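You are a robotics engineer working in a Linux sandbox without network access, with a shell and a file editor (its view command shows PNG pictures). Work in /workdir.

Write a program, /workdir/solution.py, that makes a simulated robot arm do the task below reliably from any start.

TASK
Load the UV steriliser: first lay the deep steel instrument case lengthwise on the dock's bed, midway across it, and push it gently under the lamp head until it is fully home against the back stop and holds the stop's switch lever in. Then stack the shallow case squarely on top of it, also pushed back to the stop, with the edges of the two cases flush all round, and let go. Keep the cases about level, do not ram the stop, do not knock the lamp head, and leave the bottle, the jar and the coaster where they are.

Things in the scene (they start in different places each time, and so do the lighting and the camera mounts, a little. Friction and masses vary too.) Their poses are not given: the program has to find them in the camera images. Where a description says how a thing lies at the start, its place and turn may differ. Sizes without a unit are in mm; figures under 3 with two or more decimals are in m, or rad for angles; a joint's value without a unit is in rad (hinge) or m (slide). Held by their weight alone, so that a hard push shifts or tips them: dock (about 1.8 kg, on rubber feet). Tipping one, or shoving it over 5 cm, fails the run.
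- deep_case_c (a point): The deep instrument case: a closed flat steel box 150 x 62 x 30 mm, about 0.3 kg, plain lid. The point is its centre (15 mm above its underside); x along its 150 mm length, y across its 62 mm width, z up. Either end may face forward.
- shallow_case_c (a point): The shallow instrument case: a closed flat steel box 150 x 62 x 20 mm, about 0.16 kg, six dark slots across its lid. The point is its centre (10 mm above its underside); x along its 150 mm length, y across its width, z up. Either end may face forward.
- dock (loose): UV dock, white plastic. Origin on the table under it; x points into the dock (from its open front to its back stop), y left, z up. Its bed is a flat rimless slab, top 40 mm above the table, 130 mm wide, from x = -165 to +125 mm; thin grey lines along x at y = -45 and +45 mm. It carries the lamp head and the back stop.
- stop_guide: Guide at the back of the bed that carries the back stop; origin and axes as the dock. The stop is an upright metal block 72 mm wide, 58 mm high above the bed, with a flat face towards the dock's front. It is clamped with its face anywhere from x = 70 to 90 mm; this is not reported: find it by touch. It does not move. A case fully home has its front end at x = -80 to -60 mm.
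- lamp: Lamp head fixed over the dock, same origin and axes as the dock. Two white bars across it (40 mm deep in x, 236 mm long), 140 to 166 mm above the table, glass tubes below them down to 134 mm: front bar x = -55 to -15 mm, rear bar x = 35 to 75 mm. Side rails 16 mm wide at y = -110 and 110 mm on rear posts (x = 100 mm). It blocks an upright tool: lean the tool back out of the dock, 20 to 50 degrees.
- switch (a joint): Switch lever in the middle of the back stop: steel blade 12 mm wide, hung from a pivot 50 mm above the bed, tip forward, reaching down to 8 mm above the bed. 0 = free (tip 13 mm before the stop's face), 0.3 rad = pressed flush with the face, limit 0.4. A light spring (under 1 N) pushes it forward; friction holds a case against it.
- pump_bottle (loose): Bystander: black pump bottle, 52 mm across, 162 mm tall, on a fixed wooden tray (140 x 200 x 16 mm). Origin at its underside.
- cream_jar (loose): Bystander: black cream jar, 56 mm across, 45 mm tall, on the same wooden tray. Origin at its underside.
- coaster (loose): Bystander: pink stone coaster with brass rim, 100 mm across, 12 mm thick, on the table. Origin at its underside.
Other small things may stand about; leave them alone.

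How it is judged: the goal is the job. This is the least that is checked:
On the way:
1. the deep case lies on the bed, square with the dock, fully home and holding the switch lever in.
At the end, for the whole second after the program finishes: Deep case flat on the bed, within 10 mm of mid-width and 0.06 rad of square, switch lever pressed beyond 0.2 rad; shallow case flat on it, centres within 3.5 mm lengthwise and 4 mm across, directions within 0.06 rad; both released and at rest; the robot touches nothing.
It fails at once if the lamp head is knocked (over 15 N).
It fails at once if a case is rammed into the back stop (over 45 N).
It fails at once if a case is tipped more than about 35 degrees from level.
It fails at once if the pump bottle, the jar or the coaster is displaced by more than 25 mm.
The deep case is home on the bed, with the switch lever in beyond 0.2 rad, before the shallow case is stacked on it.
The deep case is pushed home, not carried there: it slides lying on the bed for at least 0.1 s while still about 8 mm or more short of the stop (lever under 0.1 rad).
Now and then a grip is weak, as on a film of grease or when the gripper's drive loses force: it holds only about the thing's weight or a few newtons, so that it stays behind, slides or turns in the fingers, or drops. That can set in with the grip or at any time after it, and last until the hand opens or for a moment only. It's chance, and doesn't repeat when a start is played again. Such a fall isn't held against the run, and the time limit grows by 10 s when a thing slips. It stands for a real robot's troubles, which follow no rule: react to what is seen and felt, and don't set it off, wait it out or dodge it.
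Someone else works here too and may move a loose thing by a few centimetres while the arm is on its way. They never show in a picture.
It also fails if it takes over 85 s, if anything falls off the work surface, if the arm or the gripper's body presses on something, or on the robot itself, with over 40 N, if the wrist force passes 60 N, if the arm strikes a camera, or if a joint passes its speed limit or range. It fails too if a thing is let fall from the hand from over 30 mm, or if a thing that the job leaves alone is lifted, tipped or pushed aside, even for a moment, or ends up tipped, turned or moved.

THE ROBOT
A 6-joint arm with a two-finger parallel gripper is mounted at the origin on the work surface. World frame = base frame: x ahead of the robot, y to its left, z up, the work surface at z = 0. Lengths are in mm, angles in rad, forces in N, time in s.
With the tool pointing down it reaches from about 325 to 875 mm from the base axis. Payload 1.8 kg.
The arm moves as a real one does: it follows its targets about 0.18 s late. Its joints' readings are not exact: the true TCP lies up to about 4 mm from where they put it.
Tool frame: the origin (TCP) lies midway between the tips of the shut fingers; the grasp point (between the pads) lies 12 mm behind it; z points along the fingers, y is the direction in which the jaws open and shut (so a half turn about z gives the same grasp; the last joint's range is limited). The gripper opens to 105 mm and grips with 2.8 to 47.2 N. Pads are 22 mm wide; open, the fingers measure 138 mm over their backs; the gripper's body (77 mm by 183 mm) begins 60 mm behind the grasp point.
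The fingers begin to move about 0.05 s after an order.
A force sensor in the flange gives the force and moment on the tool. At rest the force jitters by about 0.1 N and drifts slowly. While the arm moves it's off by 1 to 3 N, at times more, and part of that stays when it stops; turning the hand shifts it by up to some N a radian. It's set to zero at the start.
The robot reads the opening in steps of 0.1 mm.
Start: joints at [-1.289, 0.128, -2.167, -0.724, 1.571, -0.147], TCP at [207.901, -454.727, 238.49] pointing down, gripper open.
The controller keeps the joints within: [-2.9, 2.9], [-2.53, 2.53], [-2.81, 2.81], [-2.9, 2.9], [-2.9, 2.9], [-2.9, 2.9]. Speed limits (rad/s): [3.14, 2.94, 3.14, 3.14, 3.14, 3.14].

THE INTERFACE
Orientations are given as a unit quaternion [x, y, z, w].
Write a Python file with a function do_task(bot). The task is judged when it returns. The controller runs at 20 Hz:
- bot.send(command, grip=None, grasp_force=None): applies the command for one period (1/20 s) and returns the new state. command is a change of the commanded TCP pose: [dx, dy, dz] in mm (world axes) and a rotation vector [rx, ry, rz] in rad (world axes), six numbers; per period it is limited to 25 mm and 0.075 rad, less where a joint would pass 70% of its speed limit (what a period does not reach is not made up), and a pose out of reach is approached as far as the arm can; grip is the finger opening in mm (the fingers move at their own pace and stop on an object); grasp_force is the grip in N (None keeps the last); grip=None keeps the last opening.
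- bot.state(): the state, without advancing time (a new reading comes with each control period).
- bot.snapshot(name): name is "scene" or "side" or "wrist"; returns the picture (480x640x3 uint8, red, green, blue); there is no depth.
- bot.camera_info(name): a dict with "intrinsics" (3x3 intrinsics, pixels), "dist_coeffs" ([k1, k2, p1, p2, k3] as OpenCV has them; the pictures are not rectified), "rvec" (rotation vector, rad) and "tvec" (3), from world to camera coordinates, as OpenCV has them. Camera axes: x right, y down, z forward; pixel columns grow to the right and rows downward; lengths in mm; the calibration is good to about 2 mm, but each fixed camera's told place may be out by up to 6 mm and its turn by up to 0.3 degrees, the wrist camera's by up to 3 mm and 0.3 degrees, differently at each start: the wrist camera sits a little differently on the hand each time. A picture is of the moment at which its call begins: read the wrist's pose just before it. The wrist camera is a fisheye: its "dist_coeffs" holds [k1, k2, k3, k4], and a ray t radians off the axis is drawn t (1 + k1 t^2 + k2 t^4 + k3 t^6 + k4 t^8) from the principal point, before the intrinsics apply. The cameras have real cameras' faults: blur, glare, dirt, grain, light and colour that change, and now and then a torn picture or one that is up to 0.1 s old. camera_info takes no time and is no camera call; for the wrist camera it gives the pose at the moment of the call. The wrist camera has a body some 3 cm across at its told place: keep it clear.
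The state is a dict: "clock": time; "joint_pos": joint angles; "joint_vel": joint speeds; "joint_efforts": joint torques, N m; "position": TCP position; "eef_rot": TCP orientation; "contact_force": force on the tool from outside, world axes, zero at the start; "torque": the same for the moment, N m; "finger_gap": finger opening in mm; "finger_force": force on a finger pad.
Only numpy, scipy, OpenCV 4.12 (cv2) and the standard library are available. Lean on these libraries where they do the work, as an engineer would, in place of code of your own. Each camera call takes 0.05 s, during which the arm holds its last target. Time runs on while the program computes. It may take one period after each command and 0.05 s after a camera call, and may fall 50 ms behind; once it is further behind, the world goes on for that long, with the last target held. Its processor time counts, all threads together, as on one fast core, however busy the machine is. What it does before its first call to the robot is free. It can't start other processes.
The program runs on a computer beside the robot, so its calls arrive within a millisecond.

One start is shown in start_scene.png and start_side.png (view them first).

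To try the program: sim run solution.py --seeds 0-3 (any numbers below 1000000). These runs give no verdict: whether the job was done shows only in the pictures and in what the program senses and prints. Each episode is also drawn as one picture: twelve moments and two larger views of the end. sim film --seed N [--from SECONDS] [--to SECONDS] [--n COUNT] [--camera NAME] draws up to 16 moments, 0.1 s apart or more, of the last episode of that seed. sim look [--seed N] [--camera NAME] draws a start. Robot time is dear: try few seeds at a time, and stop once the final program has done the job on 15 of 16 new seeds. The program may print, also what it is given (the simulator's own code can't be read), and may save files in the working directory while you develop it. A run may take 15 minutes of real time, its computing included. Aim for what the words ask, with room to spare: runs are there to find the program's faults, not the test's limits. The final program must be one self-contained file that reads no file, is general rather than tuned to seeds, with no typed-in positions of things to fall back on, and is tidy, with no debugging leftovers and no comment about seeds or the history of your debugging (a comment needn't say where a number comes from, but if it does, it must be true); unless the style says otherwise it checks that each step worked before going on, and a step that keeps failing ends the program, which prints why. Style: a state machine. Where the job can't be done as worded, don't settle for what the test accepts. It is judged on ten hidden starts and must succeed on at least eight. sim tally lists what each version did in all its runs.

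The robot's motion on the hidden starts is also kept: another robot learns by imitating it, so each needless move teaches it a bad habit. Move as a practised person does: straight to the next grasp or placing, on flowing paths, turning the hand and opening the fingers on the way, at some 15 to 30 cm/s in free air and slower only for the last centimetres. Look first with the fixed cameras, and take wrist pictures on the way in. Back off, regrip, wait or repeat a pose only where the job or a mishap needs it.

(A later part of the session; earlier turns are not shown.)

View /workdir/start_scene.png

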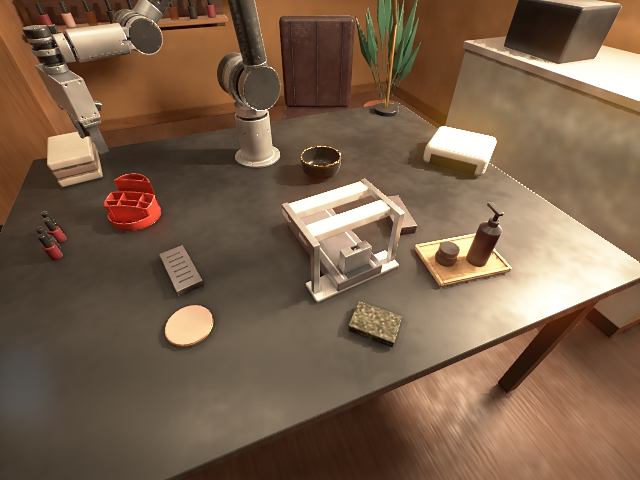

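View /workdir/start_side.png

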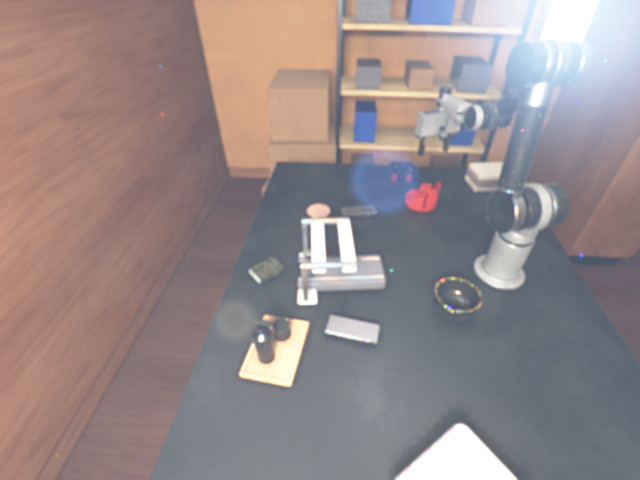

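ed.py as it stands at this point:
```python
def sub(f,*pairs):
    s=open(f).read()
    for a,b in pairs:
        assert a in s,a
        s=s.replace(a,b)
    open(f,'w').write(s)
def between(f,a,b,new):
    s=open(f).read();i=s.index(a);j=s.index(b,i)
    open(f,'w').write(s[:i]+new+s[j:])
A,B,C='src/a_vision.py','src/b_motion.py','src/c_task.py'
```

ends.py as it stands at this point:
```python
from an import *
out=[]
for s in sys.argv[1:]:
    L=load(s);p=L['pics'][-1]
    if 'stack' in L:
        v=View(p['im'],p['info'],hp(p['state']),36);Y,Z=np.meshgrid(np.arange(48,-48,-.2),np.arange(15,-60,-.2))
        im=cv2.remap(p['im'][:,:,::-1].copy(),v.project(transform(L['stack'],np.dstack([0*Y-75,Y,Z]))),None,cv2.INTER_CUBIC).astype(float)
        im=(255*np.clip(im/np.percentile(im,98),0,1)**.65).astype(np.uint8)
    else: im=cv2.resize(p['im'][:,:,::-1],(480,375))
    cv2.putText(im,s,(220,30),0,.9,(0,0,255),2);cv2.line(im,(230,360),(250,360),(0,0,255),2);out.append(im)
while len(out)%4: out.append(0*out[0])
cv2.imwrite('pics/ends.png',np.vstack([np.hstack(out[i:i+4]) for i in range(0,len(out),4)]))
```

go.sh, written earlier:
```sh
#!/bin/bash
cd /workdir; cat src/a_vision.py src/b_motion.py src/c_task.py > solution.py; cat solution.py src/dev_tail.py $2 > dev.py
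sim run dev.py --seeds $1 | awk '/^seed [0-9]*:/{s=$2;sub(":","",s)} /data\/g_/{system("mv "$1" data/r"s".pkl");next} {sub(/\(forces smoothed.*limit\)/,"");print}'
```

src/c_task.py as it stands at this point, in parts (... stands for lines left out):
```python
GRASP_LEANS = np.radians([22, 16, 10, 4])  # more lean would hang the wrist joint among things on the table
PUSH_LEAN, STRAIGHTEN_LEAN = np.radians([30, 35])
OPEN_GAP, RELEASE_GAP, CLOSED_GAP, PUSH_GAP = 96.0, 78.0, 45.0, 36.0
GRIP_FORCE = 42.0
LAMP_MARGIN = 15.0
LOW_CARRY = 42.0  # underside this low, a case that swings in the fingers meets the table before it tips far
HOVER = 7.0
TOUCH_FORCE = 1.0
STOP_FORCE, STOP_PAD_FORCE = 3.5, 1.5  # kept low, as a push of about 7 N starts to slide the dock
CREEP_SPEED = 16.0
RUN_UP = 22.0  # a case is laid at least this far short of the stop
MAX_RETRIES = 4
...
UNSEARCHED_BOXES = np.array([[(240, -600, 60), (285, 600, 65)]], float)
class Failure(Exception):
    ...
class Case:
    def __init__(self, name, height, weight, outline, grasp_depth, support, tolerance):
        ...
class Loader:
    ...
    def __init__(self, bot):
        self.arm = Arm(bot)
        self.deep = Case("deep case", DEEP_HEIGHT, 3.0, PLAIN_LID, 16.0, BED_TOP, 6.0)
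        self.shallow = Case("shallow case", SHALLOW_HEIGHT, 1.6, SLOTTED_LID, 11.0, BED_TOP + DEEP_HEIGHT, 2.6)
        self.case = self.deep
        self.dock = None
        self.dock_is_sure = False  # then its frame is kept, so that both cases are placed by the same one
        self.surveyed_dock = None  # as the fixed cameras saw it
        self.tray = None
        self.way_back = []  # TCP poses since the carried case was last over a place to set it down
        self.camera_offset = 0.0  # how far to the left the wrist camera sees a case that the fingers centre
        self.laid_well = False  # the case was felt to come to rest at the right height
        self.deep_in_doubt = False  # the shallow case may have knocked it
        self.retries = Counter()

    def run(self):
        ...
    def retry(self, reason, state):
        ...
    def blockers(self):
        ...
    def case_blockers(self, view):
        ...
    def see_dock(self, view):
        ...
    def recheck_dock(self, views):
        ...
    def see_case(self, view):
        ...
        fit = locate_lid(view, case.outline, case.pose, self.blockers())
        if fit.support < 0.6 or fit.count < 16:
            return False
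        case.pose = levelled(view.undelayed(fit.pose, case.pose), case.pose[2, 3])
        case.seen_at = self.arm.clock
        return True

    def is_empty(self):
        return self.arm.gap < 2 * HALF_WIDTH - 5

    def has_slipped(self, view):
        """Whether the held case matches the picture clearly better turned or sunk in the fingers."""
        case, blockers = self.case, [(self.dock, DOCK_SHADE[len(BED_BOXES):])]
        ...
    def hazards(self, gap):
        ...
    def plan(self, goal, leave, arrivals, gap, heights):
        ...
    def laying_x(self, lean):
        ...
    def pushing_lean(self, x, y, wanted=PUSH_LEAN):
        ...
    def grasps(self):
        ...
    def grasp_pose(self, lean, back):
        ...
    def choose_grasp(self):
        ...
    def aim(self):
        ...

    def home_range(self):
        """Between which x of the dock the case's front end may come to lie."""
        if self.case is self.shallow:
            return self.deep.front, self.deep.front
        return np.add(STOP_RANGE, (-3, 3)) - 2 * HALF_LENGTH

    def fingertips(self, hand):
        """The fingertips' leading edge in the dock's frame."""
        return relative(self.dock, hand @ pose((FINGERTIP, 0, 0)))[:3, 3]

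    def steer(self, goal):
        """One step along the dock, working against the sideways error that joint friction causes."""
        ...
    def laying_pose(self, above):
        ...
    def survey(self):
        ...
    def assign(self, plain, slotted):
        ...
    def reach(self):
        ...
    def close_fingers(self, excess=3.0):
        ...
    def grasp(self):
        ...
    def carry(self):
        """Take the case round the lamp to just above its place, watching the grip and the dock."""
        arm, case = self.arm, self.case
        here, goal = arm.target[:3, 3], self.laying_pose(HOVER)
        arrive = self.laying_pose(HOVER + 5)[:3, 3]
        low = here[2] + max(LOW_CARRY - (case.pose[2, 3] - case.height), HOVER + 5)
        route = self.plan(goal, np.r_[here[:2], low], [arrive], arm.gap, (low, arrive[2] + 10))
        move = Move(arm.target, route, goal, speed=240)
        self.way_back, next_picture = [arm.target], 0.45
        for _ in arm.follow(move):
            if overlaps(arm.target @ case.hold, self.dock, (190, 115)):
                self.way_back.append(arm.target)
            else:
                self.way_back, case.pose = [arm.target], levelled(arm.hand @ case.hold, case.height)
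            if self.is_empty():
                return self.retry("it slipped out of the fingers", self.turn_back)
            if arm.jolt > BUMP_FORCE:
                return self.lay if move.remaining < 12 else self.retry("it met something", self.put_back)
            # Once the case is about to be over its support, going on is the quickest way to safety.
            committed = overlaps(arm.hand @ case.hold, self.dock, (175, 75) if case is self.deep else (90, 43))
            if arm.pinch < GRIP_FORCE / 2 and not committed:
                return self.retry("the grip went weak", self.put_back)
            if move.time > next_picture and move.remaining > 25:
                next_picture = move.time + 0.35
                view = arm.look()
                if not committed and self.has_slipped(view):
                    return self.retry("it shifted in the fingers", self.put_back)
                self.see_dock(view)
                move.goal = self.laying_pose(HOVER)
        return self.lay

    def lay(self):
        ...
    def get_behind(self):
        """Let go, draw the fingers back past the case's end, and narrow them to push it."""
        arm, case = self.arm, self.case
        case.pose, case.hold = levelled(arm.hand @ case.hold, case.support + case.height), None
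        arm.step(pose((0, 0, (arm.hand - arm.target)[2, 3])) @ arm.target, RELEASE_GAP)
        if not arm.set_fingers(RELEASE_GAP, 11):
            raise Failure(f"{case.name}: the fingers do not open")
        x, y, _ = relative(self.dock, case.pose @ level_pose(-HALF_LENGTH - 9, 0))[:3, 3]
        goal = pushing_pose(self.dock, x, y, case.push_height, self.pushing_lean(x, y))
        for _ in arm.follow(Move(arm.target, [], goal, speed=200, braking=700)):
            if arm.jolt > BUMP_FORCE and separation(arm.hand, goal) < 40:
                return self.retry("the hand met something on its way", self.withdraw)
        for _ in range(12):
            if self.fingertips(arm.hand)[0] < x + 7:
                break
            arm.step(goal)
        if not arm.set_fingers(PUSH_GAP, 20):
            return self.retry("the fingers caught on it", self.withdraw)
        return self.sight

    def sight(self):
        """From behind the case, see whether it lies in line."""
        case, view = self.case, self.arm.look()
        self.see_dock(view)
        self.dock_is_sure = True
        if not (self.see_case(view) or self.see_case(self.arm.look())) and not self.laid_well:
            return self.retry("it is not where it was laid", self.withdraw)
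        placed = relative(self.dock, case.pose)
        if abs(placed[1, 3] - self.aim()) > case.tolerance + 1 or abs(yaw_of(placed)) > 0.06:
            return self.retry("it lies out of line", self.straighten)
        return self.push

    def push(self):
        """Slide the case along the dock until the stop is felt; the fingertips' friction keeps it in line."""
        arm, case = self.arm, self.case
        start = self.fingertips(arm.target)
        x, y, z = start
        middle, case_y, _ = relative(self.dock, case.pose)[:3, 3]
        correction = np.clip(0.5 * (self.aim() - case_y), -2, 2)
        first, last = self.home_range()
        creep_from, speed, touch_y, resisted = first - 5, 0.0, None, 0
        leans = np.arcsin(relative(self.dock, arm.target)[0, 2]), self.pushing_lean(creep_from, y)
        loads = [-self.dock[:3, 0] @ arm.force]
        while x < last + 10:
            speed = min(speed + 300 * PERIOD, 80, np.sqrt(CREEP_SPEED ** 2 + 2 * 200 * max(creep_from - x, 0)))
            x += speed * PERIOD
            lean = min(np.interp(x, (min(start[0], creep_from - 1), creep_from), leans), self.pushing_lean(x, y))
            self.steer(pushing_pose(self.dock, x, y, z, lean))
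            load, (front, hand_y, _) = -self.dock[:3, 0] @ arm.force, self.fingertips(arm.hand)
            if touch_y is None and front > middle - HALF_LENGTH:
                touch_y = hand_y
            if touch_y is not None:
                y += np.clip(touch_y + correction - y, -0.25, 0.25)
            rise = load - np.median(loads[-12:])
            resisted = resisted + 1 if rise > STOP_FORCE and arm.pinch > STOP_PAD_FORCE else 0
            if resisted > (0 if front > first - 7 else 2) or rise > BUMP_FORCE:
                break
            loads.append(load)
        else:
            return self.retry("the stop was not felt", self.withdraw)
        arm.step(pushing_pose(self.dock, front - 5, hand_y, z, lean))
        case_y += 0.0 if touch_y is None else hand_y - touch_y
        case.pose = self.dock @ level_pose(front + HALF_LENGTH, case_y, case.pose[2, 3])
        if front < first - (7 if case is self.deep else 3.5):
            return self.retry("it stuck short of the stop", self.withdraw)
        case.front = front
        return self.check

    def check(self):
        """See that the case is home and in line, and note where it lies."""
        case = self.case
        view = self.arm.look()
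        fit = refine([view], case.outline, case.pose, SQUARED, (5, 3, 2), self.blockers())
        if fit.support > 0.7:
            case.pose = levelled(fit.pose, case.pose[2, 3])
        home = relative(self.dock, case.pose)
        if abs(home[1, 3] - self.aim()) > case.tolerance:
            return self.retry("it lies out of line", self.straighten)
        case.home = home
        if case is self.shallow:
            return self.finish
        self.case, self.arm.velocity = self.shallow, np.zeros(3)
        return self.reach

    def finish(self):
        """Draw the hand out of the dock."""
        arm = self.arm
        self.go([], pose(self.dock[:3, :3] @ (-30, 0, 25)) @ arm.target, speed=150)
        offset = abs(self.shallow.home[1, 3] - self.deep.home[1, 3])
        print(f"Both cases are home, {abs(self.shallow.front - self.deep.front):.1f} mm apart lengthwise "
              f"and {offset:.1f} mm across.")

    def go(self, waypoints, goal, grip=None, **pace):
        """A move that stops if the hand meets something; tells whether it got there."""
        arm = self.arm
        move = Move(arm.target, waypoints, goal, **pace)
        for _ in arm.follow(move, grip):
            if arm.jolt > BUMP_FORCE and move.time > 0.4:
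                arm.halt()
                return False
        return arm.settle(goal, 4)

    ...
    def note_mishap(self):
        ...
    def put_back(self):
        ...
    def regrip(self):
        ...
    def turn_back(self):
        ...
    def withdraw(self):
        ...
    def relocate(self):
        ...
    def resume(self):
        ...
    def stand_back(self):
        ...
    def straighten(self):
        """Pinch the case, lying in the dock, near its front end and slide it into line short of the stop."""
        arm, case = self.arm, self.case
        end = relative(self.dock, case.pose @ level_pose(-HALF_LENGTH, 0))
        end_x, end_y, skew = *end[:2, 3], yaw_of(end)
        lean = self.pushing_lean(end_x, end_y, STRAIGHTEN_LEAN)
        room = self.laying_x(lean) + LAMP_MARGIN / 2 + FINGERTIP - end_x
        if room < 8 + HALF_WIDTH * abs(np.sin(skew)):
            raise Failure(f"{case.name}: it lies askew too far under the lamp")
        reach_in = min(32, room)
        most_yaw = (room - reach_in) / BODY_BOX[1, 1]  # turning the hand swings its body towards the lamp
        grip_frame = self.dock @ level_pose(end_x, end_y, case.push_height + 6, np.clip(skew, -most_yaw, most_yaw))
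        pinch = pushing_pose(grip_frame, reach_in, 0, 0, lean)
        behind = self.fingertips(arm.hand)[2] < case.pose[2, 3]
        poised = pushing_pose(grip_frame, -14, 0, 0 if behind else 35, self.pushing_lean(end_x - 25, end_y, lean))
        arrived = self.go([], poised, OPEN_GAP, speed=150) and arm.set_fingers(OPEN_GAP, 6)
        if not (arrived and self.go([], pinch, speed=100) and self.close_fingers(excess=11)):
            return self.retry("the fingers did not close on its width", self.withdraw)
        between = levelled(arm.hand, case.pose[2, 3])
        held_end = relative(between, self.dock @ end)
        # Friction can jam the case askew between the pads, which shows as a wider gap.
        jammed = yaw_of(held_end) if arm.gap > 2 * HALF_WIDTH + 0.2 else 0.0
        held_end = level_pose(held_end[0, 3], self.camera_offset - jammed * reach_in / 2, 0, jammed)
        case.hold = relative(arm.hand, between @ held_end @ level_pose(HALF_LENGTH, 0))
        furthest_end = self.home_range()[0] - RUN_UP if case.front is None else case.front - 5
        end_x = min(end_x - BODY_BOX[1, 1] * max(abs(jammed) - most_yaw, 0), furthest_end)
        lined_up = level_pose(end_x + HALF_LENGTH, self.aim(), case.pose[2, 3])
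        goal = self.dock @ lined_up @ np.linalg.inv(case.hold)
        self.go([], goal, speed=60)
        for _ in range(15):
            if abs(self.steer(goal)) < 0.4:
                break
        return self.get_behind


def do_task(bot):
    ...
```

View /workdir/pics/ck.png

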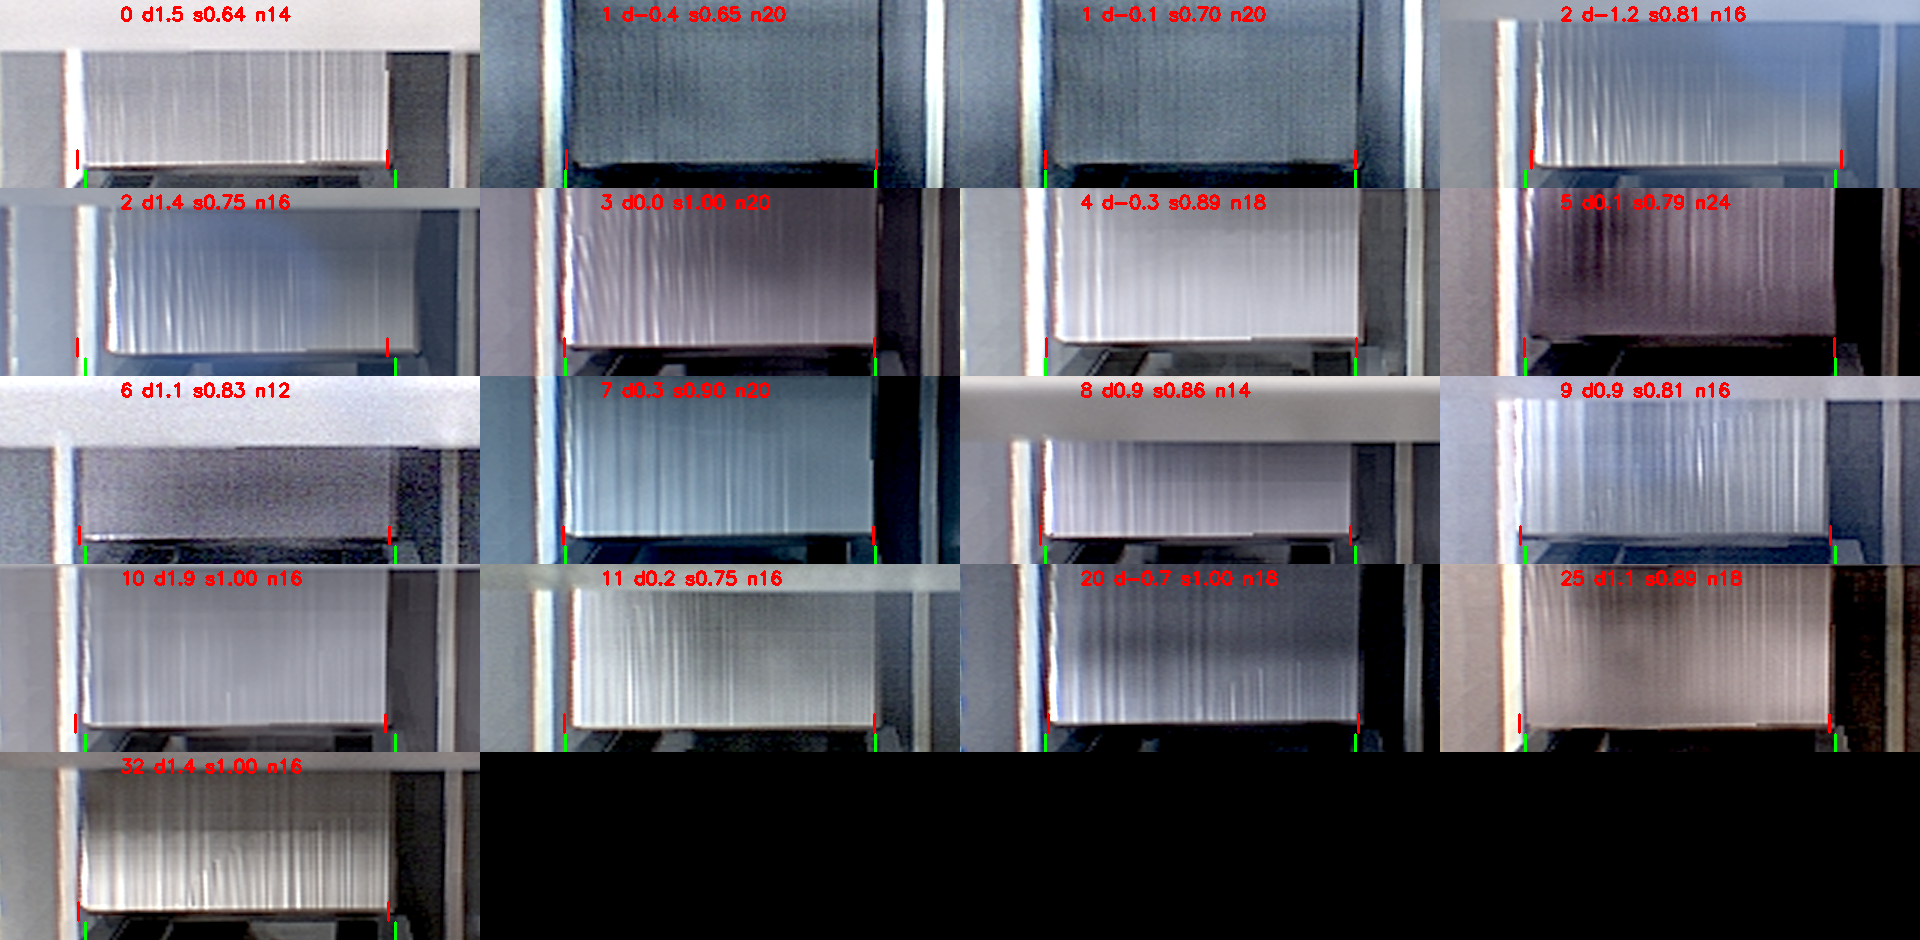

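```bash
cd /workdir; python3 - <<'E'
from ed import *
sub(C,("        middle, case_y, _ = relative(self.dock, case.pose)[:3, 3]\n","        end_x, case_y, _ = self.front_end()[:3, 3]  # the stop squares the case about this end\n"),
("front > middle - HALF_LENGTH","front > end_x"),
("relative(self.dock, case.pose @ level_pose(-HALF_LENGTH - 9, 0))[:3, 3]","self.front_end()[:3, 3] - (9, 0, 0)"),
("relative(self.dock, case.pose @ level_pose(-HALF_LENGTH, 0))","self.front_end()"),
("    def fingertips(self",'''    def front_end(self):
        """The pose of the case's front end in the dock's frame."""
        return relative(self.dock, self.case.pose @ level_pose(-HALF_LENGTH, 0))

    def fingertips(self'''),
('''        if not (self.see_case(view) or self.see_case(self.arm.look())) and not self.laid_well:
            return self.retry("it is not where it was laid", self.withdraw)
''','''        if self.laid_well:
            self.confirm_case(view, LEVEL)
        elif not (self.see_case(view) or self.see_case(self.arm.look())):
            return self.retry("it is not where it was laid", self.withdraw)
'''),
('''        view = self.arm.look()
        fit = refine([view], case.outline, case.pose, SQUARED, (5, 3, 2), self.blockers())
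        if fit.support > 0.7:
            case.pose = levelled(fit.pose, case.pose[2, 3])
''','''        self.confirm_case(self.arm.look(), SQUARED)
'''),
("    def is_empty(self):",'''    def confirm_case(self, view, spread):
        """Weigh a wrist picture against the case's pose as known by touch.

        A plain lid's edges are easily confused with the bed's lines and its own brushing, so it counts half.
        """
        case = self.case
        fit = refine([view], case.outline, case.pose, spread, (6, 3, 2), self.blockers())
        if fit.support > 0.7:
            share = 0.5 if case.outline is PLAIN_LID else 1.0
            case.pose = displaced(case.pose, share * difference(case.pose, levelled(fit.pose, case.pose[2, 3])))

    def is_empty(self):'''),
("        self.go([], goal, speed=60)\n","        self.laid_well = False\n        self.go([], goal, speed=60)\n"),
('''        arm = self.arm
        self.go([], pose(self.dock[:3, :3] @ (-30, 0, 25)) @ arm.target, speed=150)
''','''        x, y, z = self.fingertips(self.arm.target) + (-50, 0, 15)
        self.go([], pushing_pose(self.dock, x, y, z, self.pushing_lean(x - 5, y)), speed=150)
'''),
("or abs(yaw_of(placed)) > 0.06","or abs(yaw_of(placed)) > 0.045"),
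("and not committed:\n                return self.retry(\"the grip","and not committed:\n                return self.retry(\"the grip"))
E
cat src/c_task.py; ./go.sh 100-107; python3 ends.py 100 101 102 103 104 105 106 107
```

View /workdir/pics/ends.png

```text

# ---------------------------------------------------------------- the job

GRASP_LEANS = np.radians([22, 16, 10, 4])  # more lean would hang the wrist joint among things on the table
PUSH_LEAN, STRAIGHTEN_LEAN = np.radians([30, 35])
OPEN_GAP, RELEASE_GAP, CLOSED_GAP, PUSH_GAP = 96.0, 78.0, 45.0, 36.0
GRIP_FORCE = 42.0
LAMP_MARGIN = 15.0
LOW_CARRY = 42.0  # underside this low, a case that swings in the fingers meets the table before it tips far
HOVER = 7.0
TOUCH_FORCE = 1.0
STOP_FORCE, STOP_PAD_FORCE = 3.5, 1.5  # kept low, as a push of about 7 N starts to slide the dock
CREEP_SPEED = 16.0
RUN_UP = 22.0  # a case is laid at least this far short of the stop
MAX_RETRIES = 4
# The strip of table next to the robot is not searched, so the hand's body stays above what may stand there.
UNSEARCHED_BOXES = np.array([[(240, -600, 60), (285, 600, 65)]], float)


class Failure(Exception):
    """The job cannot go on."""


class Case:
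    def __init__(self, name, height, weight, outline, grasp_depth, support, tolerance):
        self.name, self.height, self.weight, self.outline = name, height, weight, outline
        self.grasp_depth = grasp_depth  # of the TCP below the lid
        self.support = support  # height of what it is to lie on
        self.tolerance = tolerance  # for its place across the dock
        self.push_height = support + height / 2
        self.boxes = case_boxes(height)
        self.pose = None  # in the world
        self.seen_at = -np.inf  # when the wrist camera last saw it lying free
        self.hold = None  # in the tool frame, while it is held
        self.front = None  # x of its front end in the dock's frame, by touch, once it is home
        self.home = None  # in the dock's frame, once it is home


class Loader:
    """The state machine. Each state is a method that returns the next one."""

    def __init__(self, bot):
        self.arm = Arm(bot)
        self.deep = Case("deep case", DEEP_HEIGHT, 3.0, PLAIN_LID, 16.0, BED_TOP, 6.0)
        self.shallow = Case("shallow case", SHALLOW_HEIGHT, 1.6, SLOTTED_LID, 11.0, BED_TOP + DEEP_HEIGHT, 2.6)
        self.case = self.deep
        self.dock = None
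        self.dock_is_sure = False  # then its frame is kept, so that both cases are placed by the same one
        self.surveyed_dock = None  # as the fixed cameras saw it
        self.tray = None
        self.way_back = []  # TCP poses since the carried case was last over a place to set it down
        self.camera_offset = 0.0  # how far to the left the wrist camera sees a case that the fingers centre
        self.laid_well = False  # the case was felt to come to rest at the right height
        self.deep_in_doubt = False  # the shallow case may have knocked it
        self.retries = Counter()

    def run(self):
        state = self.survey
        while state:
            state = state()

    def retry(self, reason, state):
        print(f"{self.arm.clock:.1f} s, {self.case.name}: {reason}")
        self.retries[self.case.name, reason] += 1
        if self.retries[self.case.name, reason] > MAX_RETRIES:
            raise Failure(f"{self.case.name}: {reason}, again and again")
        return state

    # ---- what is where

    def blockers(self):
        return [(self.dock, DOCK_BOXES)]

    def case_blockers(self, view):
        """The cases, wherever they are, as things that hide the dock."""
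        poses = [view.hand @ case.hold if case.hold is not None else
                 self.dock @ case.home if case.home is not None else case.pose for case in (self.deep, self.shallow)]
        return list(zip(poses, (self.deep.boxes, self.shallow.boxes)))

    def see_dock(self, view):
        """Refine the dock's pose from a wrist picture. Whether it was moved is for the fixed cameras to say."""
        _, aside, height = transform(np.linalg.inv(self.dock), view.eye[None])[0]
        if abs(aside) > 100 + (height - BAR_TOP):
            return
        frontal, blockers = abs(aside) < 50, self.case_blockers(view)
        guesses = view.apparent(self.dock)
        if not self.dock_is_sure:
            guesses += [self.dock @ level_pose(*shift) for shift in ((7, 0), (-7, 0), (0, 7), (0, -7))]
        fit = max((refine([view], DOCK_OUTLINE, guess, LEVEL, (9, 4, 2), [*blockers, (guess, DOCK_BOXES)])
                   for guess in guesses), key=evidence)
        found = levelled(view.undelayed(fit.pose, self.dock), 0)
        if fit.count < 60:
            return
        if fit.support < 0.25 or separation(found, self.dock) > 16:
            self.recheck_dock(self.arm.look_around())
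        elif not self.dock_is_sure and fit.support > (0.5 if frontal else 0.62):
            self.dock = displaced(self.dock, (1.0 if frontal else 0.5) * difference(self.dock, found))
            self.dock_is_sure = frontal and fit.support > 0.8 and np.linalg.norm(self.arm.velocity) < 50

    def recheck_dock(self, views):
        """Follow the dock if the fixed cameras see it elsewhere than they did before."""
        before = self.surveyed_dock
        fit = refine_apart(views, DOCK_OUTLINE, before.pose, [(0, 0)], [(before.pose, DOCK_BOXES)])
        if fit.support < 0.85 * before.support:
            fit = max(fit, find_dock(views), key=evidence)
        if fit.support > 0.8 * before.support and separation(fit.pose, before.pose) > 10:
            self.dock = fit.pose @ relative(before.pose, self.dock)
            self.surveyed_dock, self.dock_is_sure = fit, False

    def see_case(self, view):
        """Update the pose of the case, lying free, from a wrist picture; tells whether it showed the case."""
        case = self.case
        fit = locate_lid(view, case.outline, case.pose, self.blockers())
        if fit.support < 0.6 or fit.count < 16:
            return False
        case.pose = levelled(view.undelayed(fit.pose, case.pose), case.pose[2, 3])
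        case.seen_at = self.arm.clock
        return True

    def confirm_case(self, view, spread):
        """Weigh a wrist picture against the case's pose as known by touch.

        A plain lid's edges are easily confused with the bed's lines and its own brushing, so it counts half.
        """
        case = self.case
        fit = refine([view], case.outline, case.pose, spread, (6, 3, 2), self.blockers())
        if fit.support > 0.7:
            share = 0.5 if case.outline is PLAIN_LID else 1.0
            case.pose = displaced(case.pose, share * difference(case.pose, levelled(fit.pose, case.pose[2, 3])))

    def is_empty(self):
        return self.arm.gap < 2 * HALF_WIDTH - 5

    def has_slipped(self, view):
        """Whether the held case matches the picture clearly better turned or sunk in the fingers."""
        case, blockers = self.case, [(self.dock, DOCK_SHADE[len(BED_BOXES):])]
        expected, pads = view.hand @ case.hold, view.hand @ pose((0, 0, -8))
        unmoved = refine([view], case.outline, expected, UNMOVED, (2,), blockers)
        in_full_view = unmoved.count > 0.9 * view.sees(transform(expected, case.outline.points), []).sum()
        if unmoved.count < 12 or unmoved.support > (0.8 if in_full_view else 0.4):
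            return False
        guesses = [pads @ pose(rotvec=(0, angle, 0)) @ relative(pads, expected)
                   for angle in (0, 0.15, -0.15, -0.3, -0.45)]
        best = max((refine([view], case.outline, guess, IN_HAND, (9, 5, 2), blockers)
                    for guess in guesses), key=evidence)
        return best.support > max(0.7, unmoved.support + 0.17) and separation(expected, best.pose) > 4.5

    # ---- planning

    def hazards(self, gap):
        """What the hand, opened to gap, and the case in it have to keep clear of."""
        case, fingers = self.case, hand_boxes(gap)[1:]
        lamp = box_points(self.dock, LAMP_HULL, 25)
        below = box_points(self.dock, BED_BOXES[:1], 15)
        if case is self.shallow:
            below = np.vstack([below, box_points(self.dock @ self.deep.home, self.deep.boxes, 15)])
        hazards = [Hazard([BODY_BOX, CAMERA_BOX, REAR_LUG_BOX, *fingers], lamp, LAMP_MARGIN),
                   Hazard([WRIST_LINK_BOX], lamp, LAMP_MARGIN, wrist_link_frames),
                   Hazard([BODY_BOX, REAR_LUG_BOX], box_points(np.eye(4), UNSEARCHED_BOXES, 30), 5)]
        if self.tray is not None:
            tray = box_points(self.tray, TRAY_BOXES, 45)
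            hazards.append(Hazard([BODY_BOX, CAMERA_BOX], tray, 5))
            below = np.vstack([below, tray])
        if case.hold is None:
            return hazards + [Hazard(fingers, np.vstack([below, box_points(case.pose, case.boxes, 15)]), 7)]
        return hazards + [Hazard(case.boxes, np.vstack([below, lamp]), 7, lambda hands: hands @ case.hold)]

    def plan(self, goal, leave, arrivals, gap, heights):
        """Waypoints from the arm's target round the lamp to a goal: leave, a detour, and one of the arrivals."""
        inward, across = self.dock[:3, 0], self.dock[:3, 1]
        hazards, plans = self.hazards(gap), []
        for arrive in arrivals:
            routes, descent = [], [(arrive + goal[:3, 3]) / 2] if self.case.hold is None else []
            for share, bow, height in itertools.product((0, 0.25, -0.25, 0.5, -0.5, 0.65, -0.65),
                                                        range(-210, 151, 30), heights):
                via = (leave + arrive) / 2 + across * share * (across @ (arrive - leave)) + inward * bow
                distance = np.linalg.norm((via - arrive)[:2]) + 1e-6
                via[2] = height if distance > 125 else max(height, arrive[2])
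                ramp_top = np.r_[(arrive + (via - arrive) * 105 / distance)[:2], arrive[2]]
                routes.append([leave, via, *([ramp_top] if via[2] < arrive[2] else []), arrive, *descent])
            plans.append(shortest_clear(self.arm.target, routes, goal, hazards))
            if plans[-1][0] >= -2:
                break
        spare, route = max(plans, key=lambda entry: entry[0])
        if spare < -10:
            raise Failure(f"{self.case.name}: no clear path for the hand")
        return route

    def laying_x(self, lean):
        """How far into the dock the TCP may go with the hand's body clear of the lamp's front bar."""
        _, (half_thickness, _, behind) = BODY_BOX
        return LAMP_HULL[0, 0, 0] - LAMP_MARGIN - half_thickness * np.cos(lean) - behind * np.sin(lean)

    def pushing_lean(self, x, y, wanted=PUSH_LEAN):
        """As much of the wanted lean as the arm can give with the fingertips at this point of the dock."""
        for lean in np.arange(wanted, -0.25, -0.02):
            if arm_slack(pushing_pose(self.dock, x, y, self.case.push_height, lean)) >= 0:
                break
        return lean

    def grasps(self):
        """Grasps that let the case be laid in the dock, as (lean, TCP's distance behind the middle), best first."""
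        for lean in GRASP_LEANS:
            for back in np.arange(-3.0, 58.0, 4.0):
                middle = self.laying_x(lean) + back
                if self.case is self.shallow:
                    usable = middle > self.deep.front + 12  # else it would topple off the deep case
                else:
                    usable = arm_slack(pushing_pose(self.dock, middle - HALF_LENGTH - 8, 0, 55, 0.05)) >= 0
                if usable or back > 54:
                    yield lean, back

    def grasp_pose(self, lean, back):
        return hand_pose(self.case.pose, -back, 0, -self.case.grasp_depth, lean)

    def choose_grasp(self):
        """The best grasp with room for the hand, or else the roomiest: lean, place and finger gap."""
        hazards = {gap: self.hazards(gap) for gap in (OPEN_GAP, RELEASE_GAP + 4)}
        tried = []
        for (lean, back), gap in itertools.product(self.grasps(), hazards):
            way_in = np.array([pose((0, 0, rise)) @ self.grasp_pose(lean, back) for rise in (0, 20, 40)])
            tried.append((round(slack(way_in, hazards[gap]) / 2), lean, back, gap))
            if tried[-1][0] >= 0:
                break
        spare, *grasp = max(tried, key=lambda entry: entry[0])
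        if spare < -5:
            raise Failure(f"{self.case.name}: it lies where the hand has no room")
        return grasp

    def aim(self):
        """Where across the dock the case belongs."""
        return 0.0 if self.case is self.deep else self.deep.home[1, 3]

    def home_range(self):
        """Between which x of the dock the case's front end may come to lie."""
        if self.case is self.shallow:
            return self.deep.front, self.deep.front
        return np.add(STOP_RANGE, (-3, 3)) - 2 * HALF_LENGTH

    def front_end(self):
        """The pose of the case's front end in the dock's frame."""
        return relative(self.dock, self.case.pose @ level_pose(-HALF_LENGTH, 0))

    def fingertips(self, hand):
        """The fingertips' leading edge in the dock's frame."""
        return relative(self.dock, hand @ pose((FINGERTIP, 0, 0)))[:3, 3]

    def steer(self, goal):
        """One step along the dock, working against the sideways error that joint friction causes."""
        across = self.dock[:3, 1]
        error = across @ (goal - self.arm.hand)[:3, 3]
        self.arm.step(pose(across * np.clip(1.2 * error, -3.5, 3.5)) @ goal)
        return error

    def laying_pose(self, above):
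        """The TCP pose that has the held case square with the dock, at its place across it."""
        case = self.case
        hand = level_pose(0, self.aim(), case.support + case.height + above) @ np.linalg.inv(case.hold)
        furthest_middle = self.home_range()[0] + HALF_LENGTH - RUN_UP
        hand[0, 3] = min(self.laying_x(np.arcsin(hand[0, 2])), hand[0, 3] + furthest_middle)
        return self.dock @ hand

    # ---- states

    def survey(self):
        """Find the dock and both cases with the fixed cameras."""
        views = self.arm.look_around()
        dock = find_dock(views)
        if dock.support < 0.4:
            return self.retry("the dock was not found", self.survey)
        self.dock, self.surveyed_dock = dock.pose, dock
        self.tray = find_tray(views, self.dock)
        lids = [lid.pose for lid in find_lids(views, self.dock, self.tray)[:2] if lid.support > 0.5]
        if len(lids) < 2:
            return self.retry("the two cases were not found", self.survey)
        lids.sort(key=lambda lid: slot_contrast(views, lid, self.blockers()))
        self.assign(*lids)
        return self.reach

    def assign(self, plain, slotted):
        self.deep.pose, self.shallow.pose = levelled(plain, DEEP_HEIGHT), levelled(slotted, SHALLOW_HEIGHT)

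    def reach(self):
        """Bring the open fingers round the case, following it in wrist pictures."""
        arm, case = self.arm, self.case
        lean, back, gap = self.choose_grasp()
        goal, here, speed = self.grasp_pose(lean, back), arm.target[:3, 3], np.linalg.norm(arm.velocity)
        in_dock = here[2] < RAIL_TOP and separation(arm.target, goal) > 100 and speed < 20
        if in_dock:
            leave = here - arm.target[:3, 2] * 45
< truncated lines 291-466 >
...touch_y
        case.pose = self.dock @ level_pose(front + HALF_LENGTH, case_y, case.pose[2, 3])
        if front < first - (7 if case is self.deep else 3.5):
            return self.retry("it stuck short of the stop", self.withdraw)
        case.front = front
        return self.check

    def check(self):
        """See that the case is home and in line, and note where it lies."""
        case = self.case
        self.confirm_case(self.arm.look(), SQUARED)
        home = relative(self.dock, case.pose)
        if abs(home[1, 3] - self.aim()) > case.tolerance:
            return self.retry("it lies out of line", self.straighten)
        case.home = home
        if case is self.shallow:
            return self.finish
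        self.case, self.arm.velocity = self.shallow, np.zeros(3)
        return self.reach

    def finish(self):
        """Draw the hand out of the dock."""
        x, y, z = self.fingertips(self.arm.target) + (-50, 0, 15)
        self.go([], pushing_pose(self.dock, x, y, z, self.pushing_lean(x - 5, y)), speed=150)
        offset = abs(self.shallow.home[1, 3] - self.deep.home[1, 3])
        print(f"Both cases are home, {abs(self.shallow.front - self.deep.front):.1f} mm apart lengthwise "
              f"and {offset:.1f} mm across.")

    def go(self, waypoints, goal, grip=None, **pace):
        """A move that stops if the hand meets something; tells whether it got there."""
        arm = self.arm
        move = Move(arm.target, waypoints, goal, **pace)
        for _ in arm.follow(move, grip):
            if arm.jolt > BUMP_FORCE and move.time > 0.4:
                arm.halt()
                return False
        return arm.settle(goal, 4)

    # ---- states after a mishap

    def note_mishap(self):
        """Doubt the deep case's place if the held shallow case has come near enough to knock it."""
        if self.case is self.shallow:
            self.deep_in_doubt |= overlaps(self.arm.hand @ self.case.hold, self.dock, (100, HALF_WIDTH + 15))

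    def put_back(self):
        """Return along the way it came to where the case last had firm ground under it, and set it down."""
        arm, case = self.arm, self.case
        if len(self.way_back) > 1:
            arm.halt()
        self.note_mishap()
        goal = self.way_back[0].copy()
        waypoints = [hand[:3, 3] for hand in self.way_back[::6][::-1]
                     if separation(hand, goal) <= separation(arm.target, goal)]
        goal[2, 3] = case.pose[2, 3] - case.grasp_depth
        move = Move(arm.target, waypoints, goal, speed=180, braking=200)
        for _ in arm.follow(move):
            if self.is_empty():
                return self.turn_back
            if arm.jolt > BUMP_FORCE and move.time > 0.4:
                break
        arm.settle(arm.target, 3)
        return self.regrip

    def regrip(self):
        """Open the fingers, and close them again at once if the case still lies well between them."""
        arm, case = self.arm, self.case
        case.pose, case.hold = levelled(arm.hand @ case.hold, case.pose[2, 3]), None
        arm.set_fingers(RELEASE_GAP + 4, 4)
        if not self.deep_in_doubt and self.see_case(arm.look()):
            goal = self.grasp_pose(*self.choose_grasp()[:2])
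            if separation(arm.hand, goal) < 4 or separation(arm.hand, goal) < 14 and self.go([], goal):
                return self.grasp
        return self.withdraw

    def turn_back(self):
        """Go back over the place where the case left the fingers."""
        arm, case = self.arm, self.case
        self.note_mishap()
        lost_at = arm.hand
        case.pose, case.hold = lost_at @ case.hold, None
        goal = pose((0, 0, max(55 - lost_at[2, 3], 15))) @ lost_at @ pose((0, 0, -10))
        self.go([], goal, OPEN_GAP, speed=200)
        return self.stand_back if overlaps(case.pose, self.dock, (100, 100)) else self.relocate

    def withdraw(self):
        """Let go and lift the hand clear, to see what has happened."""
        arm = self.arm
        arm.halt()
        if arm.gap > CLOSED_GAP:
            arm.set_fingers(min(max(arm.gap + 10, RELEASE_GAP + 4), OPEN_GAP), 8)
        goals = [pose((x, y, 45)) @ arm.target for x, y in ((0, 0), (-20, 0), (0, 20), (0, -20), (20, 0))]
        hazards = self.hazards(arm.gap)
        self.go([], max(goals, key=lambda goal: min(slack(goal[None], hazards), 0)), speed=180)
        return self.relocate

    def relocate(self):
        """Find the case again, on the table, the bed or the other case."""
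        arm, case = self.arm, self.case
        view = arm.look()
        self.see_dock(view)
        centre, yaws = case.pose[:2, 3], yaw_of(case.pose) + np.arange(-0.8, 0.81, 0.1)
        lids = np.unique([0.0, BED_TOP, case.support]) + case.height
        if not overlaps(case.pose, self.dock, (230, 150)):
            lids = lids[:1]
        guesses = [guess for z in lids for guess in
                   search([view], case.outline, z, centre - 100, centre + 100, yaws, 3, 3, self.blockers())]
        guesses += [locate_lid(view, case.outline, levelled(case.pose, z), self.blockers()).pose for z in lids]
        fits = [refine([view], case.outline, guess, spread, (9, 6, 4, 2), self.blockers())
                for guess in guesses for spread in (LEVEL, TILTED)]
        fit = max(fits, key=lambda fit: evidence(fit) - 0.3 * (tilt_of(fit.pose) > 0.01))
        if fit.support > 0.7 and fit.count > 20:
            z = lids[np.argmin(np.abs(lids - fit.pose[2, 3]))] if tilt_of(fit.pose) < 0.15 else fit.pose[2, 3]
            case.pose, case.seen_at = levelled(facing(fit.pose, yaw_of(self.dock)), max(z, case.height)), arm.clock
            return self.straighten if z == lids[-1] > case.height else self.resume
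        views = arm.look_around()
        self.recheck_dock(views)
        near = [lid.pose for lid in find_lids(views, self.dock, self.tray)
                if lid.support > 0.6 and np.linalg.norm(lid.pose[:2, 3] - centre) < 160]
        if near:
            case.pose = levelled(near[0], case.height)
            return self.resume
        return self.retry("it was not found again", self.stand_back)

    def resume(self):
        """Reach for the case again, but first get behind the deep case if its place is in doubt."""
        if not self.deep_in_doubt:
            return self.reach
        deep = self.deep
        self.case, self.deep_in_doubt, self.laid_well = deep, False, False
        deep.pose, deep.home = self.dock @ deep.home, None
        x = deep.front - 45
        goal = pushing_pose(self.dock, x, 0, deep.push_height, self.pushing_lean(x - 15, 0))
        arrive = goal[:3, 3] + (0, 0, 45)
        leave = np.r_[self.arm.target[:2, 3], arrive[2]]
        if not self.go(self.plan(goal, leave, [arrive], OPEN_GAP, [arrive[2]]), goal, PUSH_GAP):
            raise Failure("the shallow case lies in the way of the deep case")
        return self.sight

    def stand_back(self):
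        """Take the wrist camera higher and further out of the dock, from where it sees under the lamp."""
        x, y, z = self.fingertips(self.arm.target)
        goals = [pushing_pose(self.dock, x - back, y, min(z + 25, 170), lean)
                 for back in (60, 30, 0) for lean in GRASP_LEANS]
        hazards = self.hazards(self.arm.gap)
        self.go([], max(goals, key=lambda goal: min(slack(goal[None], hazards), 0)), speed=180)
        return self.relocate

    def straighten(self):
        """Pinch the case, lying in the dock, near its front end and slide it into line short of the stop."""
        arm, case = self.arm, self.case
        end = self.front_end()
        end_x, end_y, skew = *end[:2, 3], yaw_of(end)
        lean = self.pushing_lean(end_x, end_y, STRAIGHTEN_LEAN)
        room = self.laying_x(lean) + LAMP_MARGIN / 2 + FINGERTIP - end_x
        if room < 8 + HALF_WIDTH * abs(np.sin(skew)):
            raise Failure(f"{case.name}: it lies askew too far under the lamp")
        reach_in = min(32, room)
        most_yaw = (room - reach_in) / BODY_BOX[1, 1]  # turning the hand swings its body towards the lamp
        grip_frame = self.dock @ level_pose(end_x, end_y, case.push_height + 6, np.clip(skew, -most_yaw, most_yaw))
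        pinch = pushing_pose(grip_frame, reach_in, 0, 0, lean)
        behind = self.fingertips(arm.hand)[2] < case.pose[2, 3]
        poised = pushing_pose(grip_frame, -14, 0, 0 if behind else 35, self.pushing_lean(end_x - 25, end_y, lean))
        arrived = self.go([], poised, OPEN_GAP, speed=150) and arm.set_fingers(OPEN_GAP, 6)
        if not (arrived and self.go([], pinch, speed=100) and self.close_fingers(excess=11)):
            return self.retry("the fingers did not close on its width", self.withdraw)
        between = levelled(arm.hand, case.pose[2, 3])
        held_end = relative(between, self.dock @ end)
        # Friction can jam the case askew between the pads, which shows as a wider gap.
        jammed = yaw_of(held_end) if arm.gap > 2 * HALF_WIDTH + 0.2 else 0.0
        held_end = level_pose(held_end[0, 3], self.camera_offset - jammed * reach_in / 2, 0, jammed)
        case.hold = relative(arm.hand, between @ held_end @ level_pose(HALF_LENGTH, 0))
        furthest_end = self.home_range()[0] - RUN_UP if case.front is None else case.front - 5
        end_x = min(end_x - BODY_BOX[1, 1] * max(abs(jammed) - most_yaw, 0), furthest_end)
        lined_up = level_pose(end_x + HALF_LENGTH, self.aim(), case.pose[2, 3])
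        goal = self.dock @ lined_up @ np.linalg.inv(case.hold)
        self.laid_well = False
        self.go([], goal, speed=60)
        for _ in range(15):
            if abs(self.steer(goal)) < 0.4:
                break
        return self.get_behind


def do_task(bot):
    try:
        Loader(bot).run()
    except Failure as failure:
        print(f"Stopped: {failure}")
seed 100: ran (22.93 s, 0.53 s of it while the program computed)
  peaks : {'wrist_N': 8.51, 'joint_speed': 0.5}
  printed:
    13.9 s, shallow case: the grip went weak
    Both cases are home, 1.1 mm apart lengthwise and 0.6 mm across.
    survey@0.0 reach@0.1 grasp@3.3 carry@3.7 lay@5.9 get_behind@6.7(y-0.1) sight@8.0 push@8.1(y-0.1) check@11.2(y0.4) reach@11.2 grasp@13.4 carry@13.8 put_back@13.9 regrip@14.1 grasp@14.4 carry@14.7 lay@16.1 get_behind@17.0(y0.4) sight@18.2 push@18.3(y0.2) check@19.9(y1.0) finish@20.0
    deep case touch -58.2 seen [-58.7   0.4]; shallow case touch -57.1 seen [-57.9   1. ]; 
seed 101: ran (21.45 s, 0.55 s of it while the program computed)
  peaks : {'wrist_N': 10.68, 'joint_speed': 0.5}
  printed:
    Both cases are home, 0.6 mm apart lengthwise and 0.0 mm across.
    survey@0.0 reach@0.1 grasp@3.4 carry@3.8 lay@5.1 get_behind@5.9(y-0.4) sight@7.2 push@7.3(y-0.3) check@9.5(y-0.2) reach@9.6 grasp@12.3 carry@12.7 lay@14.8 get_behind@15.5(y-1.8) sight@16.8 push@16.8(y-0.2) check@18.4(y-0.2) finish@18.4
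    deep case touch -71.8 seen [-72.3  -0.2]; shallow case touch -71.2 seen [-71.2  -0.2]; 
seed 102: ran (22.05 s, 0.45 s of it while the program computed)
  peaks : {'wrist_N': 9.77, 'joint_speed': 0.56}; upsets: ['deep_case was moved 26 mm at 1.2 s']
  printed:
    Both cases are home, 0.8 mm apart lengthwise and 0.7 mm across.
    survey@0.0 reach@0.1 grasp@3.2 carry@3.6 lay@5.6 get_behind@6.4(y-0.4) sight@7.7 push@7.8(y-0.2) check@10.2(y-0.2) reach@10.3 grasp@12.7 carry@13.1 lay@14.8 get_behind@15.7(y-0.4) sight@16.9 push@16.9(y0.5) check@18.6(y-0.9) finish@18.6
    deep case touch -67.5 seen [-67.5  -0.2]; shallow case touch -66.8 seen [-63.9  -0.9]; 
seed 103: ran (24.14 s, 0.54 s of it while the program computed)
  peaks : {'wrist_N': 8.8, 'joint_speed': 0.53}; upsets: ['deep_case was moved 18 mm at 1.5 s']
  printed:
    14.1 s, shallow case: the grip went weak
    Both cases are home, 0.8 mm apart lengthwise and 1.1 mm across.
    survey@0.0 reach@0.1 grasp@3.1 carry@3.5 lay@5.3 get_behind@6.2(y-1.1) sight@7.5 push@7.5(y-0.9) check@10.5(y-0.7) reach@10.5 grasp@13.6 carry@14.0 put_back@14.1 regrip@14.3 grasp@14.6 carry@14.9 lay@17.3 get_behind@18.1(y-0.9) sight@19.3 push@19.3(y-0.7) check@20.9(y-1.8) finish@21.0
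    deep case touch -61.0 seen [-61.1  -0.7]; shallow case touch -60.2 seen [-60.1  -1.8]; 
seed 104: ran (24.88 s, 0.53 s of it while the program computed)
  peaks : {'wrist_N': 11.12, 'joint_speed': 0.51}
  printed:
    Both cases are home, 0.4 mm apart lengthwise and 0.8 mm across.
    survey@0.0 reach@0.1 grasp@5.0 carry@5.4 lay@7.4 get_behind@8.5(y-0.1) sight@9.8 push@9.8(y-0.4) check@12.2(y-0.2) reach@12.2 grasp@15.2 carry@15.6 lay@18.0 get_behind@18.9(y-0.8) sight@20.1 push@20.2(y-1.0) check@21.7(y-1.0) finish@21.8
    deep case touch -69.9 seen [-70.4  -0.2]; shallow case touch -69.5 seen [-69.5  -1. ]; 
seed 105: ran (23.98 s, 0.63 s of it while the program computed)
  peaks : {'wrist_N': 10.46, 'joint_speed': 0.54}; upsets: ['deep_case was moved 29 mm at 3.7 s']
  printed:
    Both cases are home, 0.8 mm apart lengthwise and 1.1 mm across.
    survey@0.0 reach@0.1 grasp@5.3 carry@5.7 lay@7.7 get_behind@8.7(y-0.0) sight@10.0 push@10.1(y-0.2) check@12.5(y-0.2) reach@12.6 grasp@15.0 carry@15.4 lay@17.2 get_behind@17.8(y0.6) sight@19.0 push@19.1(y-0.7) check@20.7(y-1.3) finish@20.7
    deep case touch -68.2 seen [-68.2  -0.2]; shallow case touch -67.4 seen [-66.4  -1.3]; 
seed 106: ran (23.31 s, 0.61 s of it while the program computed)
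  peaks : {'wrist_N': 11.41, 'joint_speed': 0.49}
  printed:
    Both cases are home, 0.2 mm apart lengthwise and 0.5 mm across.
    survey@0.0 reach@0.1 grasp@3.6 carry@4.0 lay@5.3 get_behind@6.2(y-0.7) sight@7.5 push@7.6(y-0.8) check@10.6(y-0.7) reach@10.6 grasp@13.6 carry@14.0 lay@16.4 get_behind@17.3(y-0.6) sight@18.5 push@18.6(y-1.2) check@20.1(y-1.2) finish@20.2
    deep case touch -59.8 seen [-59.4  -0.7]; shallow case touch -59.6 seen [-59.6  -1.2]; 
seed 107: ran (26.57 s, 0.68 s of it while the program computed)
  peaks : {'wrist_N': 9.13, 'joint_speed': 0.52}
  printed:
    5.9 s, deep case: the grip went weak
    16.4 s, shallow case: things are not where they were, so the path is planned anew
    Both cases are home, 0.7 mm apart lengthwise and 0.6 mm across.
    survey@0.0 reach@0.1 grasp@5.4 carry@5.8 put_back@5.9 regrip@6.7 grasp@6.9 carry@7.2 lay@9.9 get_behind@10.7(y-0.7) sight@12.0 push@12.1(y-0.3) check@14.5(y-0.1) reach@14.5 reach@16.4 grasp@17.6 carry@18.0 lay@19.8 get_behind@20.7(y-1.2) sight@21.9 push@21.9(y-0.6) check@23.5(y-0.7) finish@23.6
    deep case touch -69.6 seen [-69.2  -0.1]; shallow case touch -68.9 seen [-67.6  -0.7]; 
seed 100 drawn, picture: /workdir/pics/film_73_100.png
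seed 101 drawn, picture: /workdir/pics/film_73_101.png
seed 102 drawn, picture: /workdir/pics/film_73_102.png
seed 103 drawn, picture: /workdir/pics/film_73_103.png
seed 104 drawn, picture: /workdir/pics/film_73_104.png
seed 105 drawn, picture: /workdir/pics/film_73_105.png
seed 106 drawn, picture: /workdir/pics/film_73_106.png
seed 107 drawn, picture: /workdir/pics/film_73_107.png
8 run
```

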